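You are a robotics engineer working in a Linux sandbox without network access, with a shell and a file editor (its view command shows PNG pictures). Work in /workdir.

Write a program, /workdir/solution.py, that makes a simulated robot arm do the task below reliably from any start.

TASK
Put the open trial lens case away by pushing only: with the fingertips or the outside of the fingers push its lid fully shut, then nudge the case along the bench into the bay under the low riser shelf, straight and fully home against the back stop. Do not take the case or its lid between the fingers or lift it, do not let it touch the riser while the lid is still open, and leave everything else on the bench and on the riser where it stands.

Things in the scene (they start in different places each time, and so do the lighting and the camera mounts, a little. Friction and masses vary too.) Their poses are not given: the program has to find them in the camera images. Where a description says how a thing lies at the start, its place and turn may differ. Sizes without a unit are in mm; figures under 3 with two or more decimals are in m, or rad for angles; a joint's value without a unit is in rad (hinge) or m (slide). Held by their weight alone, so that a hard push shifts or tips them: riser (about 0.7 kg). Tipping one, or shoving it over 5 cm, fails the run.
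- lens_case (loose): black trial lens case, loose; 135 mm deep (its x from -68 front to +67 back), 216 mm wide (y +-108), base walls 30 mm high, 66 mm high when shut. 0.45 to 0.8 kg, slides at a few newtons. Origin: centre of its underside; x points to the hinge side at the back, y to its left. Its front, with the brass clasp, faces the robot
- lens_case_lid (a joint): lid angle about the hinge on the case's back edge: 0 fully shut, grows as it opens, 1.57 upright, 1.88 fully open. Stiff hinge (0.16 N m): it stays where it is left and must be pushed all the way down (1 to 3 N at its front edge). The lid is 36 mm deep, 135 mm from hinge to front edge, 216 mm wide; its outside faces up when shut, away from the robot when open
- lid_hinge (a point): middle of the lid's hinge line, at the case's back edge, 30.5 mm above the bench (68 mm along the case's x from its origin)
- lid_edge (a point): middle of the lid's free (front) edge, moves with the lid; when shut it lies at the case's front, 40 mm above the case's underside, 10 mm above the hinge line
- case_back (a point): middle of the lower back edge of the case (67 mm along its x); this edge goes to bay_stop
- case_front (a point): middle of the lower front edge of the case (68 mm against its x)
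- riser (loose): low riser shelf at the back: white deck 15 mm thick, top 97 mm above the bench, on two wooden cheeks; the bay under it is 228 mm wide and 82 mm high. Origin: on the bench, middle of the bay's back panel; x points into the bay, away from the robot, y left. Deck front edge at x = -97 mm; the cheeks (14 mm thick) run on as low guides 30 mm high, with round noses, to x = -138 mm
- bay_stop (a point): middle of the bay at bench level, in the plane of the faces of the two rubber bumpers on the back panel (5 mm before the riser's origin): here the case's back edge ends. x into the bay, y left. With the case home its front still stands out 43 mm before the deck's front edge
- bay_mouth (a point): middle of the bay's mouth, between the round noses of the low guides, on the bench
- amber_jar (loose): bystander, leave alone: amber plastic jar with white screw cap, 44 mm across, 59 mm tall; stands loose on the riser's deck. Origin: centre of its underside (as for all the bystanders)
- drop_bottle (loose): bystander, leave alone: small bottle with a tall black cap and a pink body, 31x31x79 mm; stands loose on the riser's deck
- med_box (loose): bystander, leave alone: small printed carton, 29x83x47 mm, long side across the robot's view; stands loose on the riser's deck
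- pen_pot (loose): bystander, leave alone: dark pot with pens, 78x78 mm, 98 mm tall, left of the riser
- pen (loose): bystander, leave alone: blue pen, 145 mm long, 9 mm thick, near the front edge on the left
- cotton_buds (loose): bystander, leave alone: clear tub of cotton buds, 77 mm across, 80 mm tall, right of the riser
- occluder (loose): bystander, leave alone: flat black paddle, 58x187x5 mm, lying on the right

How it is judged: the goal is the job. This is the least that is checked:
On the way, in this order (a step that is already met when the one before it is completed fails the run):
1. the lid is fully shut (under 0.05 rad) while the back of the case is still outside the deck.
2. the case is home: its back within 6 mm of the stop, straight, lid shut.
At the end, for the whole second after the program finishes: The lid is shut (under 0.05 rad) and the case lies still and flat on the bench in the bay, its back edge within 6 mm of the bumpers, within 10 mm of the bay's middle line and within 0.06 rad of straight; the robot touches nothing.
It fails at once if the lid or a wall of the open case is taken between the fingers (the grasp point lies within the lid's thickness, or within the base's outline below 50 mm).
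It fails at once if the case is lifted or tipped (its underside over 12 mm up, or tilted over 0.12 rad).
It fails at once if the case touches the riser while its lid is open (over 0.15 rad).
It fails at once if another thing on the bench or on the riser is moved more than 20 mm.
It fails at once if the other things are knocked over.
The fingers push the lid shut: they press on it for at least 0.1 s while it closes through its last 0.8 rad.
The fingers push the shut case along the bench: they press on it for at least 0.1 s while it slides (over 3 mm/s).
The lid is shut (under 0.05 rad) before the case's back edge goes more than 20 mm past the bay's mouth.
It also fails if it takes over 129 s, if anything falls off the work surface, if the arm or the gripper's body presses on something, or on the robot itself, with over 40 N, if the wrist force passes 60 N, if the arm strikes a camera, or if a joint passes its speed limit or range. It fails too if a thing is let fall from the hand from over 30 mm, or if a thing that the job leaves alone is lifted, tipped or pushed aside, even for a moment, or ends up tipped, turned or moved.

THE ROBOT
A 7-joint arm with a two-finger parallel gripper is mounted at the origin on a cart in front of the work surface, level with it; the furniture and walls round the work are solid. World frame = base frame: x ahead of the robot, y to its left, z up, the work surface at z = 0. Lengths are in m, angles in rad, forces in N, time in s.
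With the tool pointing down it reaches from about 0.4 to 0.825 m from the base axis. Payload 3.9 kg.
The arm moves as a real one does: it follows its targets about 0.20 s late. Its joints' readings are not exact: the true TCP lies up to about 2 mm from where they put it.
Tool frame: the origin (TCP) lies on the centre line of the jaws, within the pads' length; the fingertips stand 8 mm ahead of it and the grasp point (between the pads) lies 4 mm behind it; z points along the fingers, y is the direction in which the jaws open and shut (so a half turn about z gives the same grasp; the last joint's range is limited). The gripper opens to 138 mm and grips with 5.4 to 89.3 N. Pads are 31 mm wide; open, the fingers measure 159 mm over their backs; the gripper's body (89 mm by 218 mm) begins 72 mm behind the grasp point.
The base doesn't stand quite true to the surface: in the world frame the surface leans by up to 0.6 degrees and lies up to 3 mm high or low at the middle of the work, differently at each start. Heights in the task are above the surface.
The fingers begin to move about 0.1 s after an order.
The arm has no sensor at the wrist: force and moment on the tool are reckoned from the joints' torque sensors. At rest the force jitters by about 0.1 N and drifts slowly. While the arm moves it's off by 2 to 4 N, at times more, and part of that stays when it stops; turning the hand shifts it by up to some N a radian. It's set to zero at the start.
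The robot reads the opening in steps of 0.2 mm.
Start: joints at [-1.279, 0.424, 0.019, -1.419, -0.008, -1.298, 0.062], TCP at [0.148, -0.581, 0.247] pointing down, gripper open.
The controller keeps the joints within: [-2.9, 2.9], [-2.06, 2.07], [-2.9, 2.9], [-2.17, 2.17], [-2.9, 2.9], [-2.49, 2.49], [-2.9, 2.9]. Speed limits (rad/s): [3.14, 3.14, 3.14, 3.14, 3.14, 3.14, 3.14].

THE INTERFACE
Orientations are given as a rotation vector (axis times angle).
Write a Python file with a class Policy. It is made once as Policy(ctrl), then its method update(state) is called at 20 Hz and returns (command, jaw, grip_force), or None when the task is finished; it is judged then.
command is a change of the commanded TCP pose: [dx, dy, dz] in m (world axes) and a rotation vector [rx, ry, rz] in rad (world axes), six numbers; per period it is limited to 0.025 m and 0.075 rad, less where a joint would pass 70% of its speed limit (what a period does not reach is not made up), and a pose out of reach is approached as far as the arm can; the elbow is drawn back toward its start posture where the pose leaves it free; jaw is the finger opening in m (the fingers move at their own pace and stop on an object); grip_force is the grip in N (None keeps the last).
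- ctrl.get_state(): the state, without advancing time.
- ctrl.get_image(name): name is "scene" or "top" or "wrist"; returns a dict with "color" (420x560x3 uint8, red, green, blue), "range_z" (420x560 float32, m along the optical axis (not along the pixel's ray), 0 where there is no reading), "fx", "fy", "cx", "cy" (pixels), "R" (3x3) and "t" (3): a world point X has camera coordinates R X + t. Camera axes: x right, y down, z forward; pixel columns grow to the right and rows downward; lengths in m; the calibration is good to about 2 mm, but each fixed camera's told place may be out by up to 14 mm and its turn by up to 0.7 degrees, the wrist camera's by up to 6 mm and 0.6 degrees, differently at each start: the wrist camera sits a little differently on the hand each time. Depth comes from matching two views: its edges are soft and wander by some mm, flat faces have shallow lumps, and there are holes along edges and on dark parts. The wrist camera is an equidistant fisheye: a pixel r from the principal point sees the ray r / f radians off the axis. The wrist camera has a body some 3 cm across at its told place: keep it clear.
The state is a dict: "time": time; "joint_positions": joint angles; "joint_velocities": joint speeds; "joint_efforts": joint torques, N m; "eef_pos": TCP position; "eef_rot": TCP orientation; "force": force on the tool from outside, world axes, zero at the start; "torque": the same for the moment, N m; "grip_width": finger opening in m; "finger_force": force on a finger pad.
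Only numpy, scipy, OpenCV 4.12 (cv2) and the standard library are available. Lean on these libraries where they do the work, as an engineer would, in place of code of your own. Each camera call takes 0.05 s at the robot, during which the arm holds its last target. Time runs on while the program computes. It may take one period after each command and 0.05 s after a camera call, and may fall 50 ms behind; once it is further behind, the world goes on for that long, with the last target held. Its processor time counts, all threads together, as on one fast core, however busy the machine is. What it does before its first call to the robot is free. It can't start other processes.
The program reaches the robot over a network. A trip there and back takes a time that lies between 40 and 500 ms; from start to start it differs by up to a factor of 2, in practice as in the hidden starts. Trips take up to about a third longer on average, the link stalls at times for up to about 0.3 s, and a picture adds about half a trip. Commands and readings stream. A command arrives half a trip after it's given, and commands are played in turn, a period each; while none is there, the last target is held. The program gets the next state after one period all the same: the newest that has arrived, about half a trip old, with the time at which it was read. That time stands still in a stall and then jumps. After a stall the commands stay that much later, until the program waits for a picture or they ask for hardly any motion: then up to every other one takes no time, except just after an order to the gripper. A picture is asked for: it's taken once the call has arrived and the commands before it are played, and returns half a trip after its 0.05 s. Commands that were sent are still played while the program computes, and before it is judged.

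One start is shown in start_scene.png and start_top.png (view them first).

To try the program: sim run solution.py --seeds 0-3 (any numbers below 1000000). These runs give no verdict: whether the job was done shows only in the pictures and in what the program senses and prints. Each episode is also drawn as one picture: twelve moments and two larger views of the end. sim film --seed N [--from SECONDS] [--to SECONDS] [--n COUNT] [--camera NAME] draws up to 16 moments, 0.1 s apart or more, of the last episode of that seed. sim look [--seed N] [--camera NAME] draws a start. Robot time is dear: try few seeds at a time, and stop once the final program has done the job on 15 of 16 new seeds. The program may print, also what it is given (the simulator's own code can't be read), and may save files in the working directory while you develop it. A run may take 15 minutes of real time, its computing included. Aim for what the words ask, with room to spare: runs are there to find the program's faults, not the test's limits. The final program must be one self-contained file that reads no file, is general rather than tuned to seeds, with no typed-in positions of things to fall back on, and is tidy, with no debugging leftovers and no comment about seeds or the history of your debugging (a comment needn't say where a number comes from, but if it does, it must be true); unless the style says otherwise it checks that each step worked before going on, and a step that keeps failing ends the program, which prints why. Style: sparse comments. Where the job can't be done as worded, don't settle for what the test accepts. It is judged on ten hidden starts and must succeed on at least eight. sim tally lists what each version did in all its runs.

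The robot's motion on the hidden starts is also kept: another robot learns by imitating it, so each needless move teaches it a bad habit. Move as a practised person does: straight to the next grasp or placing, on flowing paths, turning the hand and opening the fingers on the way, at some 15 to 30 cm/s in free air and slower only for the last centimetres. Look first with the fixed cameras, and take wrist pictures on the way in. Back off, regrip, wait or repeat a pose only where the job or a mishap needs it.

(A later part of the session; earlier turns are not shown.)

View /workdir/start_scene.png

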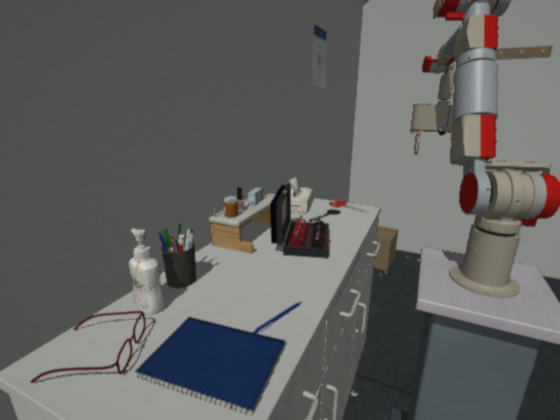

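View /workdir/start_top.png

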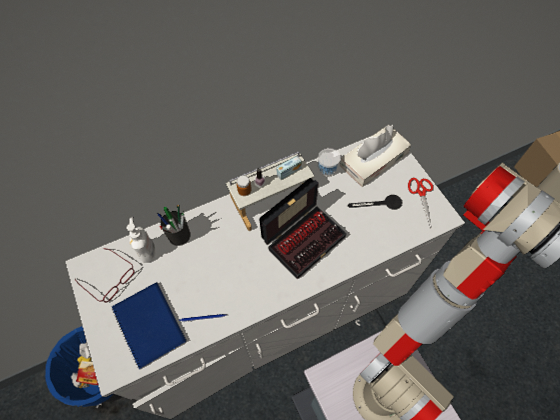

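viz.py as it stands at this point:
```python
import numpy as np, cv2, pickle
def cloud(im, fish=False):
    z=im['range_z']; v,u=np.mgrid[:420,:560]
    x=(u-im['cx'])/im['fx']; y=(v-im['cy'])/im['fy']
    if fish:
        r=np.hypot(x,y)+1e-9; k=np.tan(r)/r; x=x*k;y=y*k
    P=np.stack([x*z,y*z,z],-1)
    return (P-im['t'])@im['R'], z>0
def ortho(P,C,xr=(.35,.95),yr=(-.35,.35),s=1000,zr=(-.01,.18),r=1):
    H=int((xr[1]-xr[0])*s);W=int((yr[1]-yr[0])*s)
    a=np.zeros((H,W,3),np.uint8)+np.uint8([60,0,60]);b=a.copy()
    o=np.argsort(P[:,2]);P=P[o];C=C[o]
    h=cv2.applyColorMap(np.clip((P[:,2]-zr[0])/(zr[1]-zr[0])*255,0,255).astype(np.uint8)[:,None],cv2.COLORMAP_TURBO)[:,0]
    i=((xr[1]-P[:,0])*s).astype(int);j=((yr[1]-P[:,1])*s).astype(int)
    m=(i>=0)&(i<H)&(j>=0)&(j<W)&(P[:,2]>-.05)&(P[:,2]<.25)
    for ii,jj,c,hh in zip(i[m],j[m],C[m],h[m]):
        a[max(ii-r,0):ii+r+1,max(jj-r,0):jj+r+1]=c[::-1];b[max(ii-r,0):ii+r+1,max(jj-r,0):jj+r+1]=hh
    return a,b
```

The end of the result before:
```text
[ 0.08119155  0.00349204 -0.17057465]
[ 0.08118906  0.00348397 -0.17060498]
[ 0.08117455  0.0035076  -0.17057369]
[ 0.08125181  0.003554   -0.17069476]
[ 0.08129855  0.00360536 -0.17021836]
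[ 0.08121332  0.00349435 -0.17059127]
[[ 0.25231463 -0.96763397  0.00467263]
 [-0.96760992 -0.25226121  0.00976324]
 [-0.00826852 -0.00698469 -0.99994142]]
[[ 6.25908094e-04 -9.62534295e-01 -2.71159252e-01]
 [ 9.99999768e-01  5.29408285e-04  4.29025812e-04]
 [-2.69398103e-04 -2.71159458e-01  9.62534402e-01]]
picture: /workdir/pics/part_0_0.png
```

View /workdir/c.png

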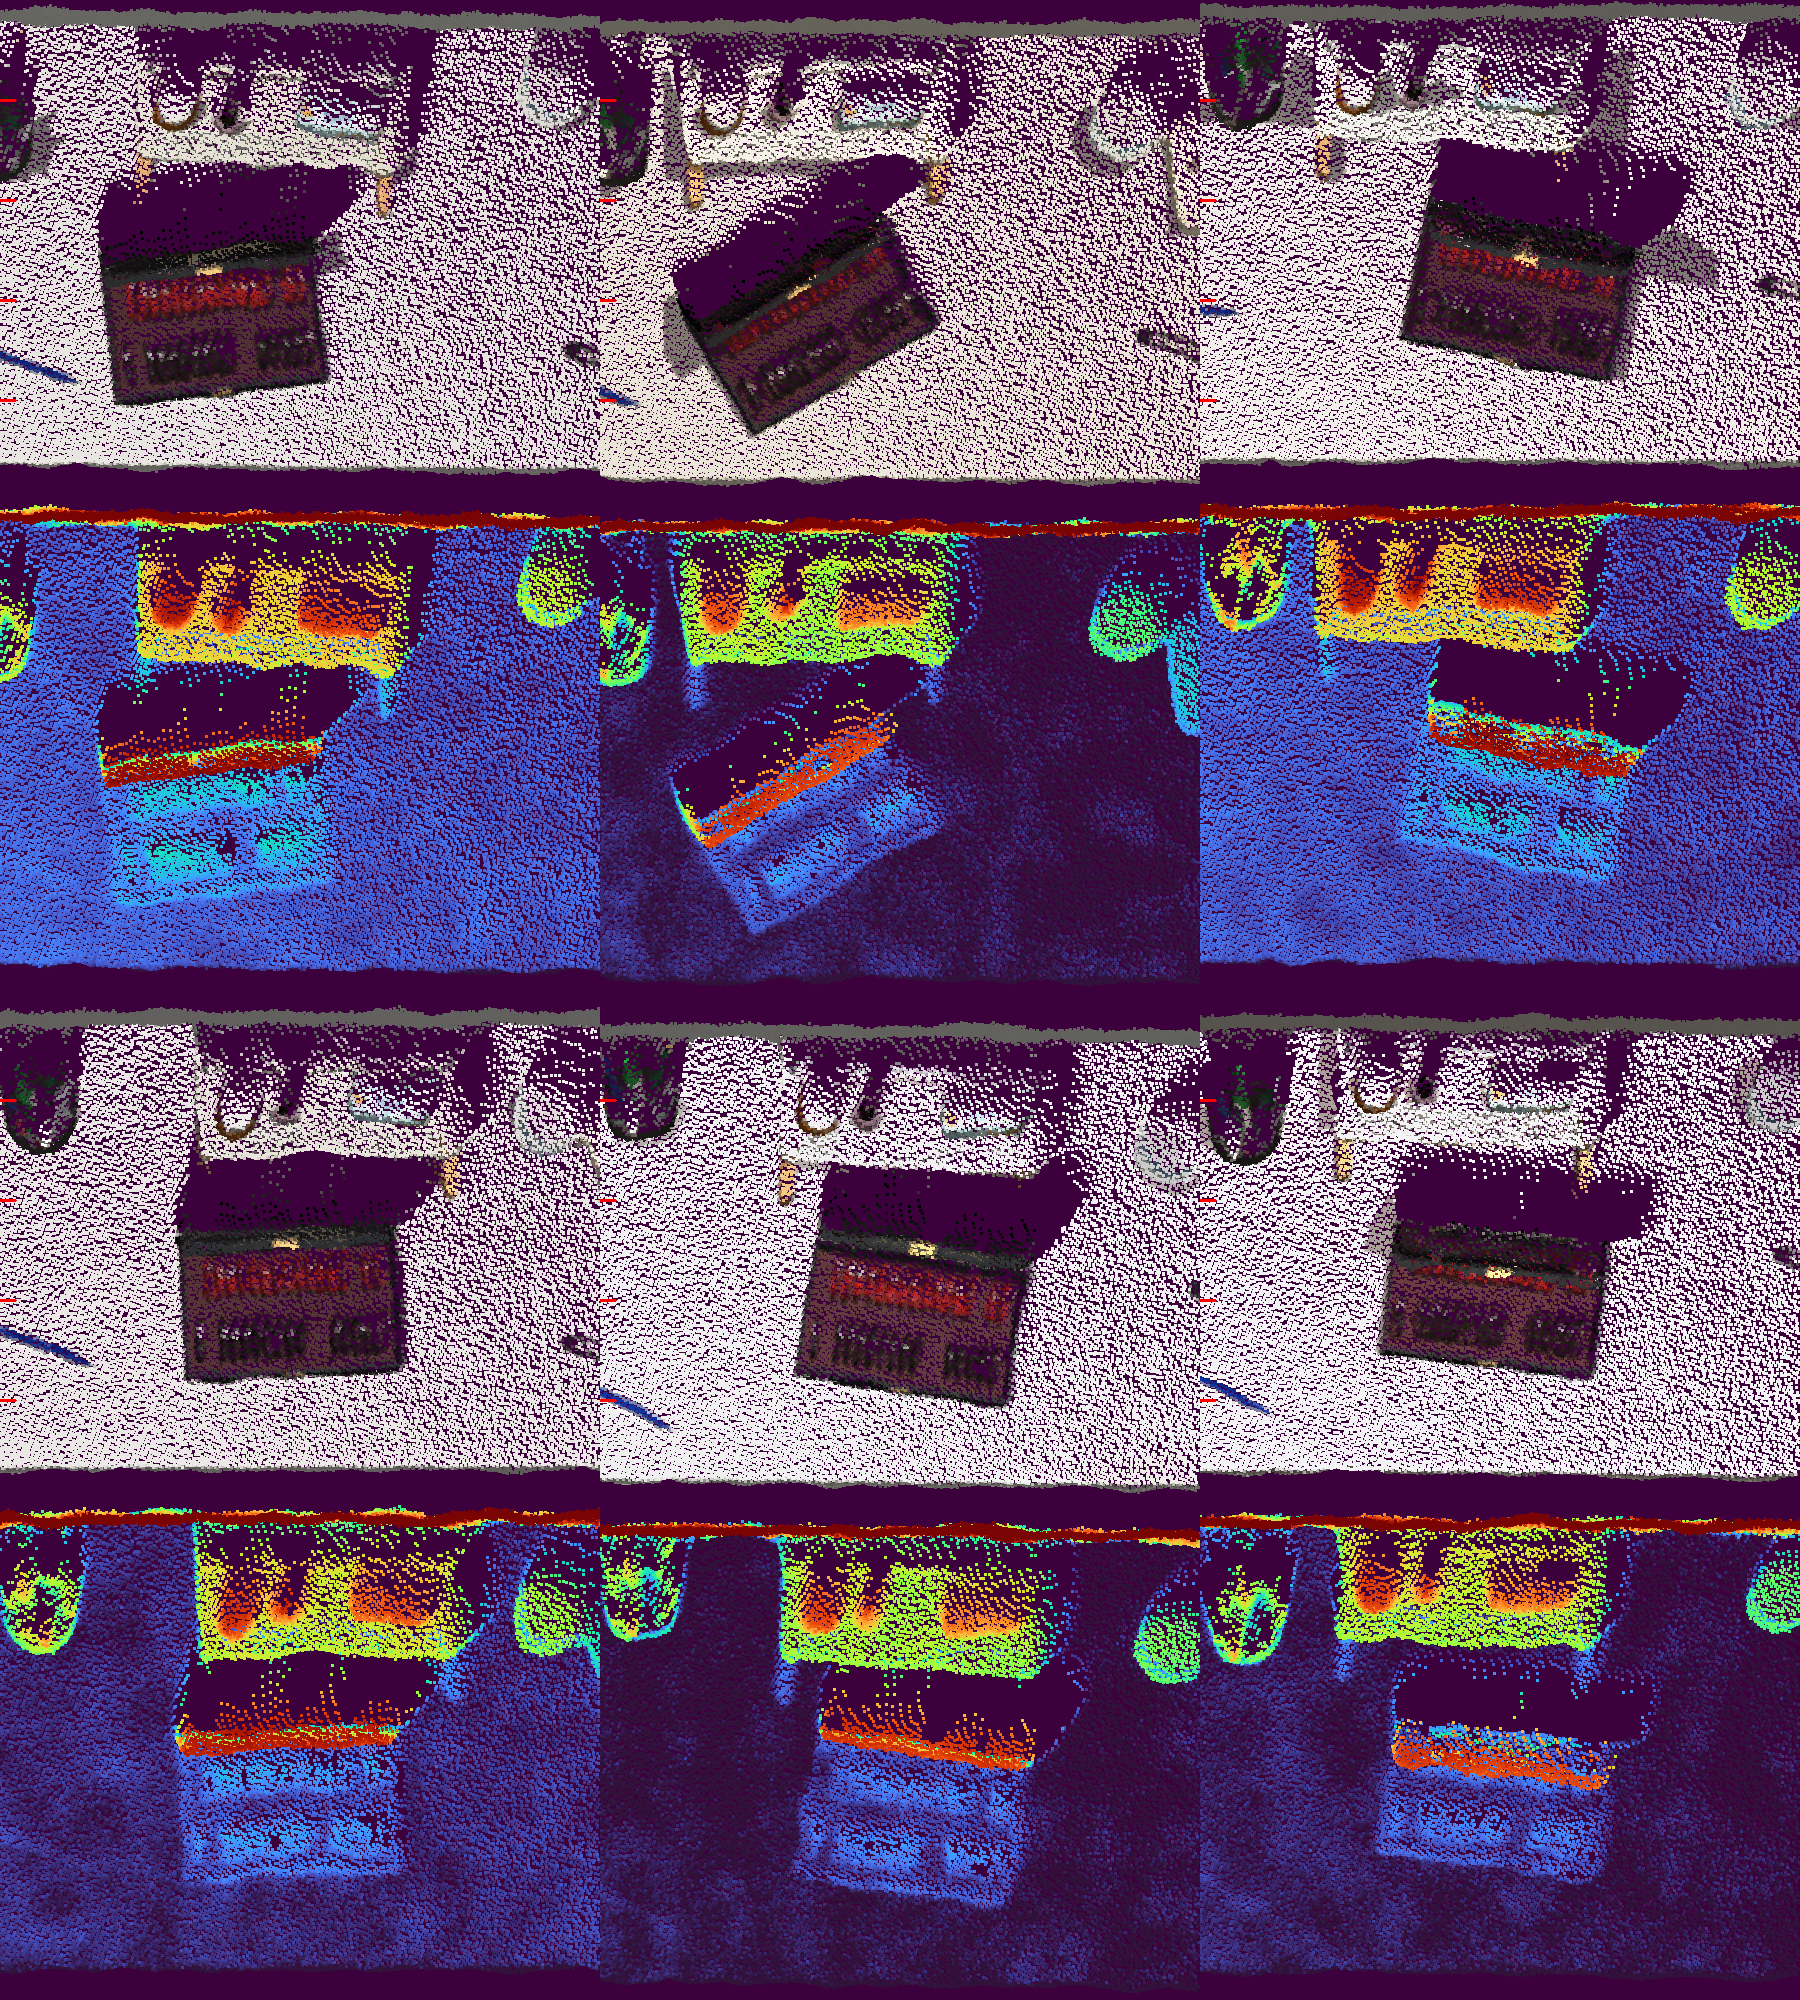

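```bash
cd /workdir; cat > probe2.py <<'E'
import numpy as np, pickle
from scipy.spatial.transform import Rotation as Ro
def down(yaw,tilt=0,roll=0): return Ro.from_euler('z',yaw)*Ro.from_euler('y',-tilt)*Ro.from_euler('x',np.pi+roll)
class Policy:
    def __init__(s, ctrl):
        s.c=ctrl; s.g=s.run(); s.log=[]; s.ims=[]; s.jaw=.138
    def update(s, st):
        s.st=st
        r=next(s.g,None)
        s.log.append((st,s.p.copy(),s.R.as_rotvec()))
        if r is None: pickle.dump((s.log,s.ims),open('data/explore.pkl','wb'))
        return r
    def go(s,p,R,v=.25,hold=10):
        p=np.array(p);p0=s.p.copy();R0=s.R;w=(R*R0.inv()).as_rotvec()
        n=int(max(np.linalg.norm(p-p0)/v,np.linalg.norm(w)/.9,.3)*1.5*20)
        for i in range(1,n+1):
            u=i/n;u=u*u*(3-2*u);q=p0+(p-p0)*u;Q=Ro.from_rotvec(w*u)*R0
            c=np.r_[q-s.p,(Q*s.R.inv()).as_rotvec()];s.p=q;s.R=Q
            yield c,s.jaw,None
        for i in range(hold): yield np.zeros(6),s.jaw,None
    def snap(s,*names):
        d={n:s.c.get_image(n) for n in names}; d['state']=st=s.c.get_state(); s.ims.append(d)
        print(round(st['time'],2),s.p,(st['eef_pos']-s.p).round(4),st['joint_positions'].round(2),st['force'].round(1))
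    def run(s):
        s.p=s.st['eef_pos'].copy();s.R=Ro.from_rotvec(s.st['eef_rot'])
        yield from s.go([.42,-.3,.28],down(-.6),hold=0)
        yield from s.go([.5,.12,.26],down(0)); s.snap('wrist','top','scene')
        s.jaw=.08
        yield from s.go([.55,.13,.21],down(0.1)); s.snap('wrist','top','scene')
        yield from s.go([.48,.25,.22],down(-1.57)); s.snap('wrist','top','scene')
        yield from s.go([.36,.52,.25],down(-1.0)); s.snap('scene')
        yield from s.go([.36,.52,.25],down(.55)); s.snap('scene')
        yield from s.go([.38,.1,.2],down(0,.3,.2)); s.snap()
        yield from s.go([.36,.1,.05],down(0)); s.snap('wrist','top','scene')
        yield from s.go([.33,.0,.05],down(0),v=.1); s.snap()
        yield from s.go([.29,.0,.05],down(0),v=.05); s.snap()
E
sim run probe2.py --seeds 0; for s in 6 7 8 9 10 11 12 13 14 15 16 17 18 19 20 21 22 23 24 25; do sim look --seed $s --camera top; done; ls pics
```

```text
seed 0: ran (30.6 s, 0.1 s of it while the program computed)
  peaks (forces smoothed over 0.04 s; joint_speed as a share of its limit): {'wrist_N': 3.28, 'joint_speed': 0.52}
  printed:
    6.49 [0.5  0.12 0.26] [-0.0056 -0.005   0.0038] [ 0.1   0.21  0.24 -1.68 -0.06 -1.25  0.36] [-6.2 -3.1 -0.8]
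    8.72 [0.55 0.13 0.21] [-0.0055 -0.005   0.0037] [ 0.15  0.34  0.18 -1.63 -0.08 -1.17  0.26] [-4.9 -2.3 -0.5]
    13.25 [0.48 0.25 0.22] [-0.0051 -0.0047  0.0043] [ 0.61  0.34 -0.09 -1.61  0.03 -1.2   2.09] [ 0.8  0.  -1.4]
    15.97 [0.36 0.52 0.25] [-0.0055 -0.005   0.0038] [ 0.95  0.46  0.12 -1.34 -0.06 -1.35  2.07] [-1.4  0.8 -1.3]
    19.49 [0.36 0.52 0.25] [-0.0061 -0.0057  0.0033] [ 0.88  0.44  0.22 -1.37 -0.11 -1.33  0.56] [-5.7 -5.1 -1.3]
    22.48 [0.38 0.1  0.2 ] [-0.004  -0.0087  0.0058] [ 1.32 -0.1  -0.93 -2.17 -0.02 -0.68  0.38] [-5.4 -1.2 -1.2]
    25.28 [0.36 0.1  0.05] [-0.0033 -0.0038  0.0049] [ 0.94  0.48 -0.74 -2.13  0.48 -0.7  -0.12] [-5.6 -2.5 -1.3]
    27.33 [0.33 0.   0.05] [-0.0021 -0.0033  0.0052] [ 0.92  0.73 -1.19 -2.17  0.92 -0.89 -0.84] [-4.9 -1.7 -1.7]
    29.02 [0.29 0.   0.05] [ 0.017  -0.003   0.0129] [ 0.9   1.18 -1.59 -2.17  1.21 -1.37 -1.23] [-5.3 -1.7 -0.5]
seed 0 drawn, picture: /workdir/pics/film_7_0.png
1 run
picture: /workdir/pics/look_1.png
picture: /workdir/pics/look_2.png
picture: /workdir/pics/look_3.png
picture: /workdir/pics/look_4.png
picture: /workdir/pics/look_5.png
picture: /workdir/pics/look_6.png
picture: /workdir/pics/look_7.png
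picture: /workdir/pics/look_8.png
picture: /workdir/pics/look_9.png
picture: /workdir/pics/look_10.png
picture: /workdir/pics/look_11.png
picture: /workdir/pics/look_12.png
picture: /workdir/pics/look_13.png
picture: /workdir/pics/look_14.png
picture: /workdir/pics/look_15.png
picture: /workdir/pics/look_16.png
picture: /workdir/pics/look_17.png
picture: /workdir/pics/look_18.png
picture: /workdir/pics/look_19.png
picture: /workdir/pics/look_20.png
film_7_0.png
look_1.png
look_10.png
look_11.png
look_12.png
look_13.png
look_14.png
look_15.png
look_16.png
look_17.png
look_18.png
look_19.png
look_2.png
look_20.png
look_3.png
look_4.png
look_5.png
look_6.png
look_7.png
look_8.png
look_9.png
part_0_0.png
```

```bash
cd /workdir; cat > v3.py <<'E'
from viz import *
log,ims=pickle.load(open('data/explore.pkl','rb'))
L=[d[n]['color'][...,::-1] for d in ims if 'wrist' in d for n in('wrist','top','scene')]
cv2.imwrite('w.png',np.vstack([np.hstack(L[i:i+3]) for i in range(0,12,3)]))
cv2.imwrite('g.png',np.hstack([cv2.resize(ims[i]['scene']['color'][:330,180:480,::-1],None,fx=3,fy=3,interpolation=cv2.INTER_CUBIC) for i in(3,4)]))
L=[cv2.resize(cv2.imread(f'pics/look_{i}.png')[130:320,180:380],None,fx=2,fy=2) for i in range(1,21)]
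for i,l in enumerate(L): cv2.putText(l,str(i+6),(5,25),0,1,(0,255,255),2)
cv2.imwrite('c.png',np.vstack([np.hstack(L[i:i+5]) for i in range(0,20,5)]))
np.set_printoptions(precision=4,suppress=True,linewidth=200)
for st,p,r in log[:20]+log[20:125:4]: print(round(st['time'],2),p,st['eef_pos'],st['force'].round(1))
E
python3 v3.py
```

View /workdir/w.png

View /workdir/g.png

View /workdir/c.png

View /workdir/pics/film_7_0.png

```text
0.0 [ 0.1543 -0.576   0.2428] [ 0.1539 -0.5764  0.2428] [0. 0. 0.]
0.0 [ 0.1554 -0.5749  0.243 ] [ 0.1539 -0.5764  0.2428] [0. 0. 0.]
0.0 [ 0.1572 -0.573   0.2432] [ 0.1539 -0.5764  0.2428] [0. 0. 0.]
0.02 [ 0.1596 -0.5705  0.2436] [ 0.1539 -0.5764  0.2428] [ 0.1  0.  -0. ]
0.08 [ 0.1627 -0.5673  0.244 ] [ 0.1539 -0.5764  0.2428] [-0.  -0.1  0. ]
0.12 [ 0.1663 -0.5635  0.2445] [ 0.154  -0.5764  0.2428] [ 0.1 -0.1 -0. ]
0.17 [ 0.1705 -0.5592  0.2451] [ 0.1539 -0.5764  0.2428] [ 0.1 -0.   0. ]
0.22 [ 0.1753 -0.5542  0.2458] [ 0.1539 -0.5764  0.2428] [-0.1 -0.1 -0.1]
0.27 [ 0.1805 -0.5488  0.2465] [ 0.1539 -0.5764  0.2429] [ 0.  -0.3 -0.1]
0.33 [ 0.1862 -0.5429  0.2473] [ 0.1538 -0.5764  0.2434] [-0.3 -1.  -0.2]
0.38 [ 0.1923 -0.5366  0.2481] [ 0.1538 -0.5764  0.2445] [-0.4 -0.7 -0.5]
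0.43 [ 0.1988 -0.5298  0.249 ] [ 0.1538 -0.5764  0.246 ] [-0.4 -0.5 -0.5]
0.47 [ 0.2057 -0.5227  0.25  ] [ 0.1539 -0.5766  0.2469] [-1.3 -1.  -1.1]
0.51 [ 0.2129 -0.5152  0.251 ] [ 0.1541 -0.5764  0.2478] [-0.4 -2.1 -1.2]
0.58 [ 0.2203 -0.5074  0.2521] [ 0.1544 -0.5724  0.2484] [-2.6 -0.3 -2. ]
0.63 [ 0.2281 -0.4994  0.2531] [ 0.1574 -0.5686  0.2489] [-1.2 -0.9 -0.7]
0.68 [ 0.2361 -0.4911  0.2543] [ 0.1613 -0.565   0.2493] [-2.2 -0.3 -1.2]
0.72 [ 0.2443 -0.4826  0.2554] [ 0.1662 -0.561   0.2499] [-1.   0.6 -1.8]
0.78 [ 0.2526 -0.4739  0.2566] [ 0.1735 -0.5547  0.2506] [-1.8  0.4 -0.9]
0.83 [ 0.2611 -0.4651  0.2578] [ 0.1805 -0.5478  0.2515] [-1.8  0.4  0.9]
0.87 [ 0.2697 -0.4562  0.259 ] [ 0.1847 -0.5436  0.2521] [-1.3 -0.9 -0.3]
1.07 [ 0.3043 -0.4202  0.2638] [ 0.2132 -0.5151  0.256 ] [-1.6 -0.5 -0.4]
1.27 [ 0.3378 -0.3854  0.2685] [ 0.245  -0.4823  0.2604] [-2.  -0.3  0.4]
1.48 [ 0.3683 -0.3538  0.2728] [ 0.2804 -0.4458  0.2655] [-3.   0.1 -1. ]
1.67 [ 0.3934 -0.3276  0.2763] [ 0.314  -0.4122  0.2702] [-3.3  1.5 -1.5]
1.88 [ 0.4113 -0.3091  0.2788] [ 0.3515 -0.3728  0.2751] [-3.3 -0.  -1.5]
2.08 [ 0.4196 -0.3004  0.2799] [ 0.3775 -0.344   0.2784] [-4.1 -0.1 -0.9]
2.26 [ 0.4208 -0.2958  0.2798] [ 0.3934 -0.3228  0.2788] [-4.8 -0.1 -0.6]
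2.48 [ 0.4241 -0.2784  0.279 ] [ 0.4076 -0.3086  0.2834] [-3.9 -0.8 -1.7]
2.68 [ 0.4296 -0.2498  0.2776] [ 0.4137 -0.3031  0.2852] [-3.7 -0.9 -1.1]
2.88 [ 0.4367 -0.2124  0.2758] [ 0.4177 -0.2968  0.2846] [-3.6 -1.1 -0.2]
3.08 [ 0.445  -0.1686  0.2737] [ 0.4157 -0.2767  0.2818] [-5.5 -1.4 -0.4]
3.28 [ 0.4541 -0.1208  0.2715] [ 0.4261 -0.2393  0.2807] [-4.7 -0.3 -0.3]
3.48 [ 0.4635 -0.0715  0.2691] [ 0.4347 -0.198   0.279 ] [-5.4 -0.4 -0.1]
3.68 [ 0.4727 -0.0231  0.2668] [ 0.4438 -0.1524  0.277 ] [-5.  -0.7 -0.7]
3.88 [0.4813 0.0219 0.2647] [ 0.4529 -0.1059  0.2748] [-5.5 -1.3 -1. ]
4.08 [0.4888 0.0612 0.2628] [ 0.4626 -0.0539  0.2729] [-5.  -1.6 -1. ]
4.28 [0.4947 0.0922 0.2613] [ 0.4688 -0.0047  0.2711] [-5.6 -1.8 -1.5]
4.48 [0.4986 0.1127 0.2603] [0.4738 0.0426 0.2673] [-6.  -1.3  0.5]
4.68 [0.5  0.12 0.26] [0.4808 0.0786 0.2657] [-6.2 -2.2 -0.8]
4.88 [0.5  0.12 0.26] [0.4883 0.1036 0.2649] [-6.2 -1.7 -0.8]
5.08 [0.5  0.12 0.26] [0.4932 0.1134 0.2639] [-6.2 -2.6 -0.7]
6.55 [0.5063 0.1213 0.2537] [0.4944 0.115  0.2638] [-6.2 -3.1 -0.8]
6.72 [0.537  0.1274 0.223 ] [0.4944 0.115  0.2637] [-6.2 -3.1 -0.8]
6.94 [0.55 0.13 0.21] [0.4944 0.1149 0.2611] [-7.  -2.8  0.5]
7.15 [0.55 0.13 0.21] [0.5161 0.1198 0.2411] [-6.6 -3.2  0.6]
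7.34 [0.55 0.13 0.21] [0.5382 0.1243 0.2202] [-5.2 -3.3 -1.7]
```

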